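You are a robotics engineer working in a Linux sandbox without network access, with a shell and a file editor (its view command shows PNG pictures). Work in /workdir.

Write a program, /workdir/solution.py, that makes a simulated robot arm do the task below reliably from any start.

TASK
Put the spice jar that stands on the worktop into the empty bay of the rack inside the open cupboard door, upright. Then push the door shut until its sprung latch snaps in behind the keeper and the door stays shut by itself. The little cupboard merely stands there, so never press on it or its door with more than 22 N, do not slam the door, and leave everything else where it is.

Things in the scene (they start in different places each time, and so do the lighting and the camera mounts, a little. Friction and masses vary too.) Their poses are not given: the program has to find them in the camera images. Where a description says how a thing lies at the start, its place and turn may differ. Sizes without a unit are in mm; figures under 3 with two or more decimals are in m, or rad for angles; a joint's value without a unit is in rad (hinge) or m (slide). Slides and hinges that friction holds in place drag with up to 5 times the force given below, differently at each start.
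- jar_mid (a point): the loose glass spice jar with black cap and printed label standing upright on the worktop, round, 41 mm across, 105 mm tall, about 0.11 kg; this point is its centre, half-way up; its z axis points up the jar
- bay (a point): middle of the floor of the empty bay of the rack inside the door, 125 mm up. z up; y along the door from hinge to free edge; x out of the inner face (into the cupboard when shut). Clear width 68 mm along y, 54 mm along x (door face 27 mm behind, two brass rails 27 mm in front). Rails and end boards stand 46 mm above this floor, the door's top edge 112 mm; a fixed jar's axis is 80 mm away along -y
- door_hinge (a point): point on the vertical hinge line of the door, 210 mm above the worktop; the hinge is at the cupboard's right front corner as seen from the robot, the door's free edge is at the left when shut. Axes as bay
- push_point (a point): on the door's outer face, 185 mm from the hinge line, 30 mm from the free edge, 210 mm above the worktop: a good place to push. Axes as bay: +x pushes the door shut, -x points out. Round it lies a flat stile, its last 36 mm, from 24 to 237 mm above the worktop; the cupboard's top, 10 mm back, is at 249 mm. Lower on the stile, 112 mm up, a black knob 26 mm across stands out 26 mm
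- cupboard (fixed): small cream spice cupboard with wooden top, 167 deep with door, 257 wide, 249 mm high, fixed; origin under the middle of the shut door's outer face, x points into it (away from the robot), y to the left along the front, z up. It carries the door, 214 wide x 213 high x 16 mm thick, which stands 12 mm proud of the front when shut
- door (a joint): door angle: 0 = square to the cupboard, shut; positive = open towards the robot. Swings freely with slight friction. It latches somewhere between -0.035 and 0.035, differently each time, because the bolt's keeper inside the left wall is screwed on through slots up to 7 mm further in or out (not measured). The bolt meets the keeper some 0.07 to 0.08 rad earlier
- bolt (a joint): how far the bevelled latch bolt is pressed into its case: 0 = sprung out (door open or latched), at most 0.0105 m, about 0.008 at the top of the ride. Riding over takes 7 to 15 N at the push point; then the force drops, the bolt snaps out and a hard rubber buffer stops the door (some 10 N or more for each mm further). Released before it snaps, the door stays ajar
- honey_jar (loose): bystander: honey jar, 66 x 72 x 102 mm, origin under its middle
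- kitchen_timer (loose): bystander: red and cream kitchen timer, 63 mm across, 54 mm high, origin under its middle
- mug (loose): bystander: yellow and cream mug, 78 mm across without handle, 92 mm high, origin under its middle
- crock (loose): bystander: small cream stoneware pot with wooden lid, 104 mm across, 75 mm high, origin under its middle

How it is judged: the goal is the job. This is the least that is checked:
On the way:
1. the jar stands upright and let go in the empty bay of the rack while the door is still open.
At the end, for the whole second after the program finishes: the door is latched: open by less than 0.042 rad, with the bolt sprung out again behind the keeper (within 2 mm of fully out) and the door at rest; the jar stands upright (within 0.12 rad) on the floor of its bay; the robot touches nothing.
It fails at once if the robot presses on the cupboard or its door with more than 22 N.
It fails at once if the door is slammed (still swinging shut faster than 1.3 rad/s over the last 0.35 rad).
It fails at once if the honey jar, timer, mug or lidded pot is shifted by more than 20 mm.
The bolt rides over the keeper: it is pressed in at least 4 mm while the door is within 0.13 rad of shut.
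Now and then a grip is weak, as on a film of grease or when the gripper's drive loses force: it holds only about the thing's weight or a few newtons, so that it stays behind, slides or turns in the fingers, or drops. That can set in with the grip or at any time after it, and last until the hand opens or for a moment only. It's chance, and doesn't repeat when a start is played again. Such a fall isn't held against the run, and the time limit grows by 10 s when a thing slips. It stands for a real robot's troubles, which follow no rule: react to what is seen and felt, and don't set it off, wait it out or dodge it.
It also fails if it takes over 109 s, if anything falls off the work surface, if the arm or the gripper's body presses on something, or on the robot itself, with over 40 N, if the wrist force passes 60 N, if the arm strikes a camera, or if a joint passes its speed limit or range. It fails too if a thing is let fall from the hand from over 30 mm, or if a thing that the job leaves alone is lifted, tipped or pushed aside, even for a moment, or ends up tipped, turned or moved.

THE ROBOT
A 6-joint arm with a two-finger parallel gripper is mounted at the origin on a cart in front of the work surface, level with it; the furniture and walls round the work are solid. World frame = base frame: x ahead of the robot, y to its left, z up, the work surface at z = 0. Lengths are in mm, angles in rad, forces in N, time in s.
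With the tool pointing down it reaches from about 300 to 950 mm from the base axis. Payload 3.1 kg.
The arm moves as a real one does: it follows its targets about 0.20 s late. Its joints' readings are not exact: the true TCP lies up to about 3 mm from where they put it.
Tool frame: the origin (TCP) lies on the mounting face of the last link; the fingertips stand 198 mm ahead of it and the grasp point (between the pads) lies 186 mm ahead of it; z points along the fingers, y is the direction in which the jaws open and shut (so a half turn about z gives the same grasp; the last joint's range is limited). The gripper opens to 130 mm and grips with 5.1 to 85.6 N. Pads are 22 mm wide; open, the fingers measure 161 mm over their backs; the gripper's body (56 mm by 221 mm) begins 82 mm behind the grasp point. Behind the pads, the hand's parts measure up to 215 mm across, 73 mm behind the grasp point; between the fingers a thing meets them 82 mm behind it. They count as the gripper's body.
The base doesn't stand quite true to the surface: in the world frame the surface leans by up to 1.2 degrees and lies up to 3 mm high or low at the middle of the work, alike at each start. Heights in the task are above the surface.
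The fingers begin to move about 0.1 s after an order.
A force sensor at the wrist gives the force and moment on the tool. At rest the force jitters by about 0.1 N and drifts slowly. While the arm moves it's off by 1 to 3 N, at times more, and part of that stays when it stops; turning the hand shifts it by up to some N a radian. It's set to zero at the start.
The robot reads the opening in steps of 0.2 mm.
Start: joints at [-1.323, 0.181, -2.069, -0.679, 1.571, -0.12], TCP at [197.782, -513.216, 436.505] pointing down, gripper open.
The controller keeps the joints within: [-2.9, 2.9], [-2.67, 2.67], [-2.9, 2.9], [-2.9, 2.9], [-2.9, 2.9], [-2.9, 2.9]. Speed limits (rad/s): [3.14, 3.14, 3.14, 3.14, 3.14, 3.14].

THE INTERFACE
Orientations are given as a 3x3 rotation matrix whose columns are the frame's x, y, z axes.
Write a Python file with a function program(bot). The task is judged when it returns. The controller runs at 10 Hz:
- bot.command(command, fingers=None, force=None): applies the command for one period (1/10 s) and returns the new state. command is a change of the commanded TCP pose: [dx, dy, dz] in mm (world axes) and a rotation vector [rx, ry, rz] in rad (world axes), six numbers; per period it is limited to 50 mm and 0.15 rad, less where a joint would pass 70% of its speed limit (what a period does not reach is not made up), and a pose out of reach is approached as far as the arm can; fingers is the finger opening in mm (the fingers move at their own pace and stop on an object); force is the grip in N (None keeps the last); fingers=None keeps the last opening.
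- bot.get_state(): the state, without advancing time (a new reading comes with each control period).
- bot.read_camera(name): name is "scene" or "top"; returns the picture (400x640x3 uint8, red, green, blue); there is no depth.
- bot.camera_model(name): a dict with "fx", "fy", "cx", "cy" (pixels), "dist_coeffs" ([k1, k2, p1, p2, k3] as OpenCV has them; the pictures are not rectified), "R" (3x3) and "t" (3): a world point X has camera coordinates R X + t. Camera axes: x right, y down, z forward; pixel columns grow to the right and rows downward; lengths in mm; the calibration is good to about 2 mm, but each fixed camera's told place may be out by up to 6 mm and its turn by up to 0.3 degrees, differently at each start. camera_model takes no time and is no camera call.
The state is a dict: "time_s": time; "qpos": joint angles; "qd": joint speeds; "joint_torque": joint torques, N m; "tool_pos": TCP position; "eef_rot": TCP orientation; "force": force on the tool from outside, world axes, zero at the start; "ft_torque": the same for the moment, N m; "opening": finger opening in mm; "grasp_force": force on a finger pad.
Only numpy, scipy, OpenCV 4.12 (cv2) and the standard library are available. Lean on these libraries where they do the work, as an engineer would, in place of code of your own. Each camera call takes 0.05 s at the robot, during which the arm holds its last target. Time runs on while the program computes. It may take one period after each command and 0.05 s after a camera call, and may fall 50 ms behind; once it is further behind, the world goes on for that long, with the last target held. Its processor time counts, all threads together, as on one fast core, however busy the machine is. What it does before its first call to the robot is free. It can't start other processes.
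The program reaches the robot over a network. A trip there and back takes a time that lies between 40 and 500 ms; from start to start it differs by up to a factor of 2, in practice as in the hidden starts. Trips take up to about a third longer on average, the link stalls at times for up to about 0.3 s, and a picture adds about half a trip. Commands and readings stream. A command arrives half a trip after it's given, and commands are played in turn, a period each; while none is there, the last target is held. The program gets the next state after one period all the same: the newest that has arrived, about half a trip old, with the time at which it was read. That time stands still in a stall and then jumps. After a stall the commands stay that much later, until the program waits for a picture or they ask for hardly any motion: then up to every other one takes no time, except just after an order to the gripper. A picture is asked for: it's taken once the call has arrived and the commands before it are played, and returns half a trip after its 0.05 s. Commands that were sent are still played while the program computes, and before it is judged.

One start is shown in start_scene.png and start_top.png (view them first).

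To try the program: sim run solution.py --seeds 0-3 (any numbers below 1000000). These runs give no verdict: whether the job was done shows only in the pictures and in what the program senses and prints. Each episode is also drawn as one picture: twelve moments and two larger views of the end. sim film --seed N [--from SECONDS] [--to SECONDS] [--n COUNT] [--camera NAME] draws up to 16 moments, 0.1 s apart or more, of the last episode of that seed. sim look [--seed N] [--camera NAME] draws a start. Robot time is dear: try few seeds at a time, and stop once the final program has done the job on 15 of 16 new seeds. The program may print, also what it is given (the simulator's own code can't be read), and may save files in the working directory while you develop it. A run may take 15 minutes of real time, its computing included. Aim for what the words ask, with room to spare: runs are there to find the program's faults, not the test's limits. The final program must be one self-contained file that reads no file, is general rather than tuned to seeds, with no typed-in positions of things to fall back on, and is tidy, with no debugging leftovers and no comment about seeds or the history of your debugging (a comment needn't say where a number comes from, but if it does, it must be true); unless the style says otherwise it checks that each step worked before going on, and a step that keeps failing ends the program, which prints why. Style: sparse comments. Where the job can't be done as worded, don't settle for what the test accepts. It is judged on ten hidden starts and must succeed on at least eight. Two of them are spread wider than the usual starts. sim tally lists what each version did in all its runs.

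View /workdir/start_scene.png

View /workdir/start_top.png

```bash
cd /workdir; ls -la; sim --help; sim run --help; sim look --help; sim film --help; nproc; python3 -V
```

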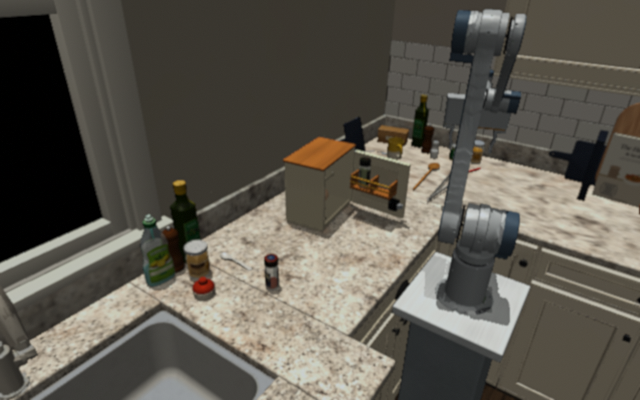

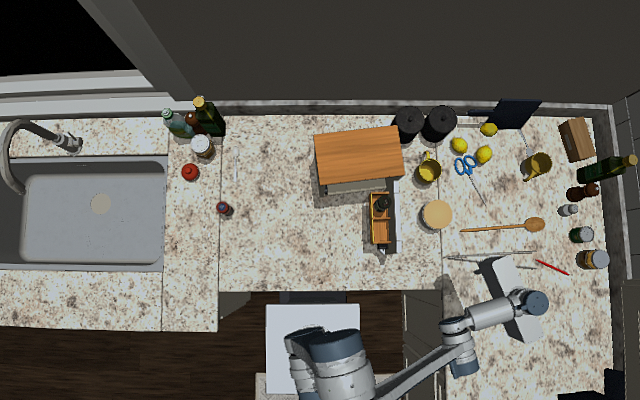

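```text
total 760
drwxr-xr-x  3 agent agent   4096 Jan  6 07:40 .
drwxr-xr-x 23 root  root    4096 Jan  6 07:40 ..
drwxr-xr-x  2 agent agent   4096 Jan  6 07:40 pics
-rw-r--r--  1 agent agent 330077 Jan  1  1970 start_scene.png
-rw-r--r--  1 agent agent 432364 Jan  1  1970 start_top.png
usage: sim [-h] {run,look,film,tally} ...

positional arguments:
  {run,look,film,tally}

options:
  -h, --help            show this help message and exit
usage: sim run [-h] [--seeds SEEDS] [--film] program

positional arguments:
  program

options:
  -h, --help     show this help message and exit
  --seeds SEEDS
  --film
usage: sim look [-h] [--seed SEED] [--camera CAMERA]

options:
  -h, --help       show this help message and exit
  --seed SEED
  --camera CAMERA
usage: sim film [-h] [--seed SEED] [--from START] [--to STOP] [--n N]
                [--camera CAMERA]

options:
  -h, --help       show this help message and exit
  --seed SEED
  --from START
  --to STOP
  --n N
  --camera CAMERA
4
Python 3.13.15
```

```bash
cd /workdir; mkdir -p data; cat > cap.py <<'E'
import numpy as np, cv2, pickle, os, glob, time
def program(bot):
    d={}
    s=bot.get_state()
    for n in ("scene","top"):
        d[n]=bot.read_camera(n); d[n+"_m"]=bot.camera_model(n)
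    d['s']=s
    d['top2']=bot.read_camera('top')
    k=int(time.time()*1000)
    pickle.dump(d,open(f"/workdir/data/c{k}.pkl","wb"))
    print(k,s,d['scene_m'],d['top_m'],bot.get_state()['time_s'])
E
time sim run cap.py --seeds 0-3; ls data pics; sim look --seed 1
```

```text
seed 0: ran (2.53 s)
  peaks (forces smoothed over 0.04 s; joint_speed as a share of its limit): {'wrist_N': 0.02, 'joint_speed': 0.0}
  printed:
    1799221420379 {'time_s': 0.0, 'qpos': array([-1.32459995,  0.18478586, -2.06937118, -0.67682815,  1.5682859 ,
           -0.12011714]), 'qd': array([ 0.00089137, -0.00046642, -0.00158564, -0.00096854, -0.00123848,
           -0.00018546]), 'joint_torque': array([ 9.28497701e-02, -2.14426963e+01,  1.86268544e+01, -4.45343825e+00,
            2.69108390e-01,  5.87844455e-03]), 'tool_pos': array([ 197.05421758, -514.15994582,  433.82498706]), 'eef_rot': array([[ 0.35816997, -0.93364772, -0.0040268 ],
           [-0.93363174, -0.35818852,  0.00572369],
           [-0.00678627,  0.0017095 , -0.99997551]]), 'force': array([0., 0., 0.]), 'ft_torque': array([-4.63535215e-05, -6.52208856e-04,  3.94527920e-04]), 'grasp_force': 0.0, 'opening': 130.38} {'fx': 431.22837677037535, 'fy': 431.22837677037535, 'cx': 326.3470064662446, 'cy': 199.07501586378672, 'dist_coeffs': array([0.00544784, 0.        , 0.        , 0.        , 0.        ]), 'R': array([[-0.84863726, -0.52870587, -0.01687945],
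           [-0.24806977,  0.42595996, -0.87006867],
           [ 0.46720038, -0.73418541, -0.49264144]]), 't': array([ 390.85887669,  250.42322015, 1221.44812553])} {'fx': 419.15733185130864, 'fy': 419.15733185130864, 'cx': 317.61774806242914, 'cy': 197.09537423878956, 'dist_coeffs': array([-0.10393828,  0.        ,  0.        ,  0.        ,  0.        ]), 'R': array([[ 0.00255835, -0.99994255, -0.01040903],
           [-0.99011298, -0.00107306, -0.14026811],
           [ 0.14024889,  0.01066497, -0.99005884]]), 't': array([  -1.60988372,  528.04910576, 1383.00265437])} 1.1083
seed 1: ran (2.74 s)
  peaks (forces smoothed over 0.04 s; joint_speed as a share of its limit): {'wrist_N': 0.02, 'joint_speed': 0.0}
  printed:
    1799221420476 {'time_s': 0.0, 'qpos': array([-1.32458834,  0.1847965 , -2.06938737, -0.6768397 ,  1.56828918,
           -0.12008644]), 'qd': array([-0.00040134,  0.00044485, -0.00130993, -0.00026833,  0.00235874,
            0.00144565]), 'joint_torque': array([ 9.60400512e-02, -2.14619879e+01,  1.86341357e+01, -4.45125345e+00,
            2.85365352e-01,  1.36937608e-02]), 'tool_pos': array([ 197.05990952, -514.15593729,  433.81391164]), 'eef_rot': array([[ 0.35815212, -0.93365456, -0.00402741],
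           [-0.93363848, -0.3581707 ,  0.00573925],
           [-0.00680098,  0.00170462, -0.99997542]]), 'force': array([0., 0., 0.]), 'ft_torque': array([0.00755947, 0.00503936, 0.00284849]), 'grasp_force': 0.0, 'opening': 130.38} {'fx': 431.22837677037535, 'fy': 431.22837677037535, 'cx': 326.3470064662446, 'cy': 199.07501586378672, 'dist_coeffs': array([0.00544784, 0.        , 0.        , 0.        , 0.        ]), 'R': array([[-8.28752472e-01, -5.59614986e-01,  6.38619006e-04],
           [-2.77521035e-01,  4.09998645e-01, -8.68840139e-01],
           [ 4.85954129e-01, -7.20230643e-01, -4.95092320e-01]]), 't': array([ 434.41288913,  259.39397782, 1219.53603565])} {'fx': 419.15733185130864, 'fy': 419.15733185130864, 'cx': 317.61774806242914, 'cy': 197.09537423878956, 'dist_coeffs': array([-0.10393828,  0.        ,  0.        ,  0.        ,  0.        ]), 'R': array([[-0.0191879 , -0.99978319, -0.0080863 ],
           [-0.99307977,  0.01999525, -0.11572712],
           [ 0.11586371,  0.00580978, -0.99324813]]), 't': array([  -8.48238828,  493.3267732 , 1391.06190721])} 1.2833
seed 2: ran (2.41 s)
  peaks (forces smoothed over 0.04 s; joint_speed as a share of its limit): {'wrist_N': 0.02, 'joint_speed': 0.0}
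  printed:
    1799221420385 {'time_s': 0.0, 'qpos': array([-1.32457272,  0.18479689, -2.0693799 , -0.67682923,  1.56827655,
           -0.12007713]), 'qd': array([-0.00063446, -0.00072229,  0.00147515,  0.00048394,  0.00145294,
           -0.00156001]), 'joint_torque': array([ 9.29026204e-02, -2.14749559e+01,  1.86262794e+01, -4.45373153e+00,
            2.70443304e-01, -1.06035604e-02]), 'tool_pos': array([ 197.06775452, -514.15453326,  433.8151467 ]), 'eef_rot': array([[ 0.358158  , -0.93365225, -0.00404058],
           [-0.93363619, -0.35817667,  0.00573941],
           [-0.00680585,  0.00171681, -0.99997537]]), 'force': array([0., 0., 0.]), 'ft_torque': array([-0.00011605,  0.00109823,  0.00082817]), 'grasp_force': 0.0, 'opening': 130.38} {'fx': 431.22837677037535, 'fy': 431.22837677037535, 'cx': 326.3470064662446, 'cy': 199.07501586378672, 'dist_coeffs': array([0.00544784, 0.        , 0.        , 0.        , 0.        ]), 'R': array([[-0.83283027, -0.55347975,  0.00734214],
           [-0.28089823,  0.41116851, -0.86720046],
           [ 0.47695903, -0.72429319, -0.49790506]]), 't': array([ 394.26742588,  263.39124974, 1223.84107048])} {'fx': 419.15733185130864, 'fy': 419.15733185130864, 'cx': 317.61774806242914, 'cy': 197.09537423878956, 'dist_coeffs': array([-0.10393828,  0.        ,  0.        ,  0.        ,  0.        ]), 'R': array([[-0.02934239, -0.99938259, -0.01932508],
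           [-0.99025699,  0.03169649, -0.13559652],
           [ 0.13612534,  0.01515807, -0.99057565]]), 't': array([   3.32190722,  512.30414115, 1411.43657995])} 1.0083
seed 3: ran (3.13 s)
  peaks (forces smoothed over 0.04 s; joint_speed as a share of its limit): {'wrist_N': 0.02, 'joint_speed': 0.0}
  printed:
    1799221420529 {'time_s': 0.0, 'qpos': array([-1.32458398,  0.1847948 , -2.06939149, -0.67683055,  1.5683048 ,
           -0.12009256]), 'qd': array([-9.42313646e-04,  1.04933481e-03,  4.90971194e-04,  8.56062162e-04,
           -4.90630553e-05, -1.12102021e-03]), 'joint_torque': array([ 8.05894335e-02, -2.14967435e+01,  1.86229651e+01, -4.43722648e+00,
            2.77385589e-01, -2.11597754e-03]), 'tool_pos': array([ 197.062404  , -514.15308392,  433.8111981 ]), 'eef_rot': array([[ 0.35816189, -0.93365087, -0.00401511],
           [-0.93363466, -0.35818042,  0.00575428],
           [-0.00681062,  0.00168769, -0.99997538]]), 'force': array([0., 0., 0.]), 'ft_torque': array([-0.00595115,  0.00093211,  0.00453671]), 'grasp_force': 0.0, 'opening': 130.38} {'fx': 431.22837677037535, 'fy': 431.22837677037535, 'cx': 326.3470064662446, 'cy': 199.07501586378672, 'dist_coeffs': array([0.00544784, 0.        , 0.        , 0.        , 0.        ]), 'R': array([[-0.82534548, -0.56405859,  0.02535219],
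           [-0.29580975,  0.39371859, -0.87033457],
           [ 0.48093806, -0.72582613, -0.49180789]]), 't': array([ 405.51352042,  282.67190646, 1226.90972888])} {'fx': 419.15733185130864, 'fy': 419.15733185130864, 'cx': 317.61774806242914, 'cy': 197.09537423878956, 'dist_coeffs': array([-0.10393828,  0.        ,  0.        ,  0.        ,  0.        ]), 'R': array([[-0.01255703, -0.99978076, -0.01675586],
           [-0.99231065,  0.01452325, -0.12291726],
           [ 0.12313366,  0.01508354, -0.99227546]]), 't': array([  -6.01405203,  508.16193241, 1410.88898281])} 1.6417
4 run
data:
c1799221420379.pkl
c1799221420385.pkl
c1799221420476.pkl
c1799221420529.pkl

pics:
picture: /workdir/pics/look_1.png

real	0m7.261s
user	0m0.017s
sys	0m0.013s
```

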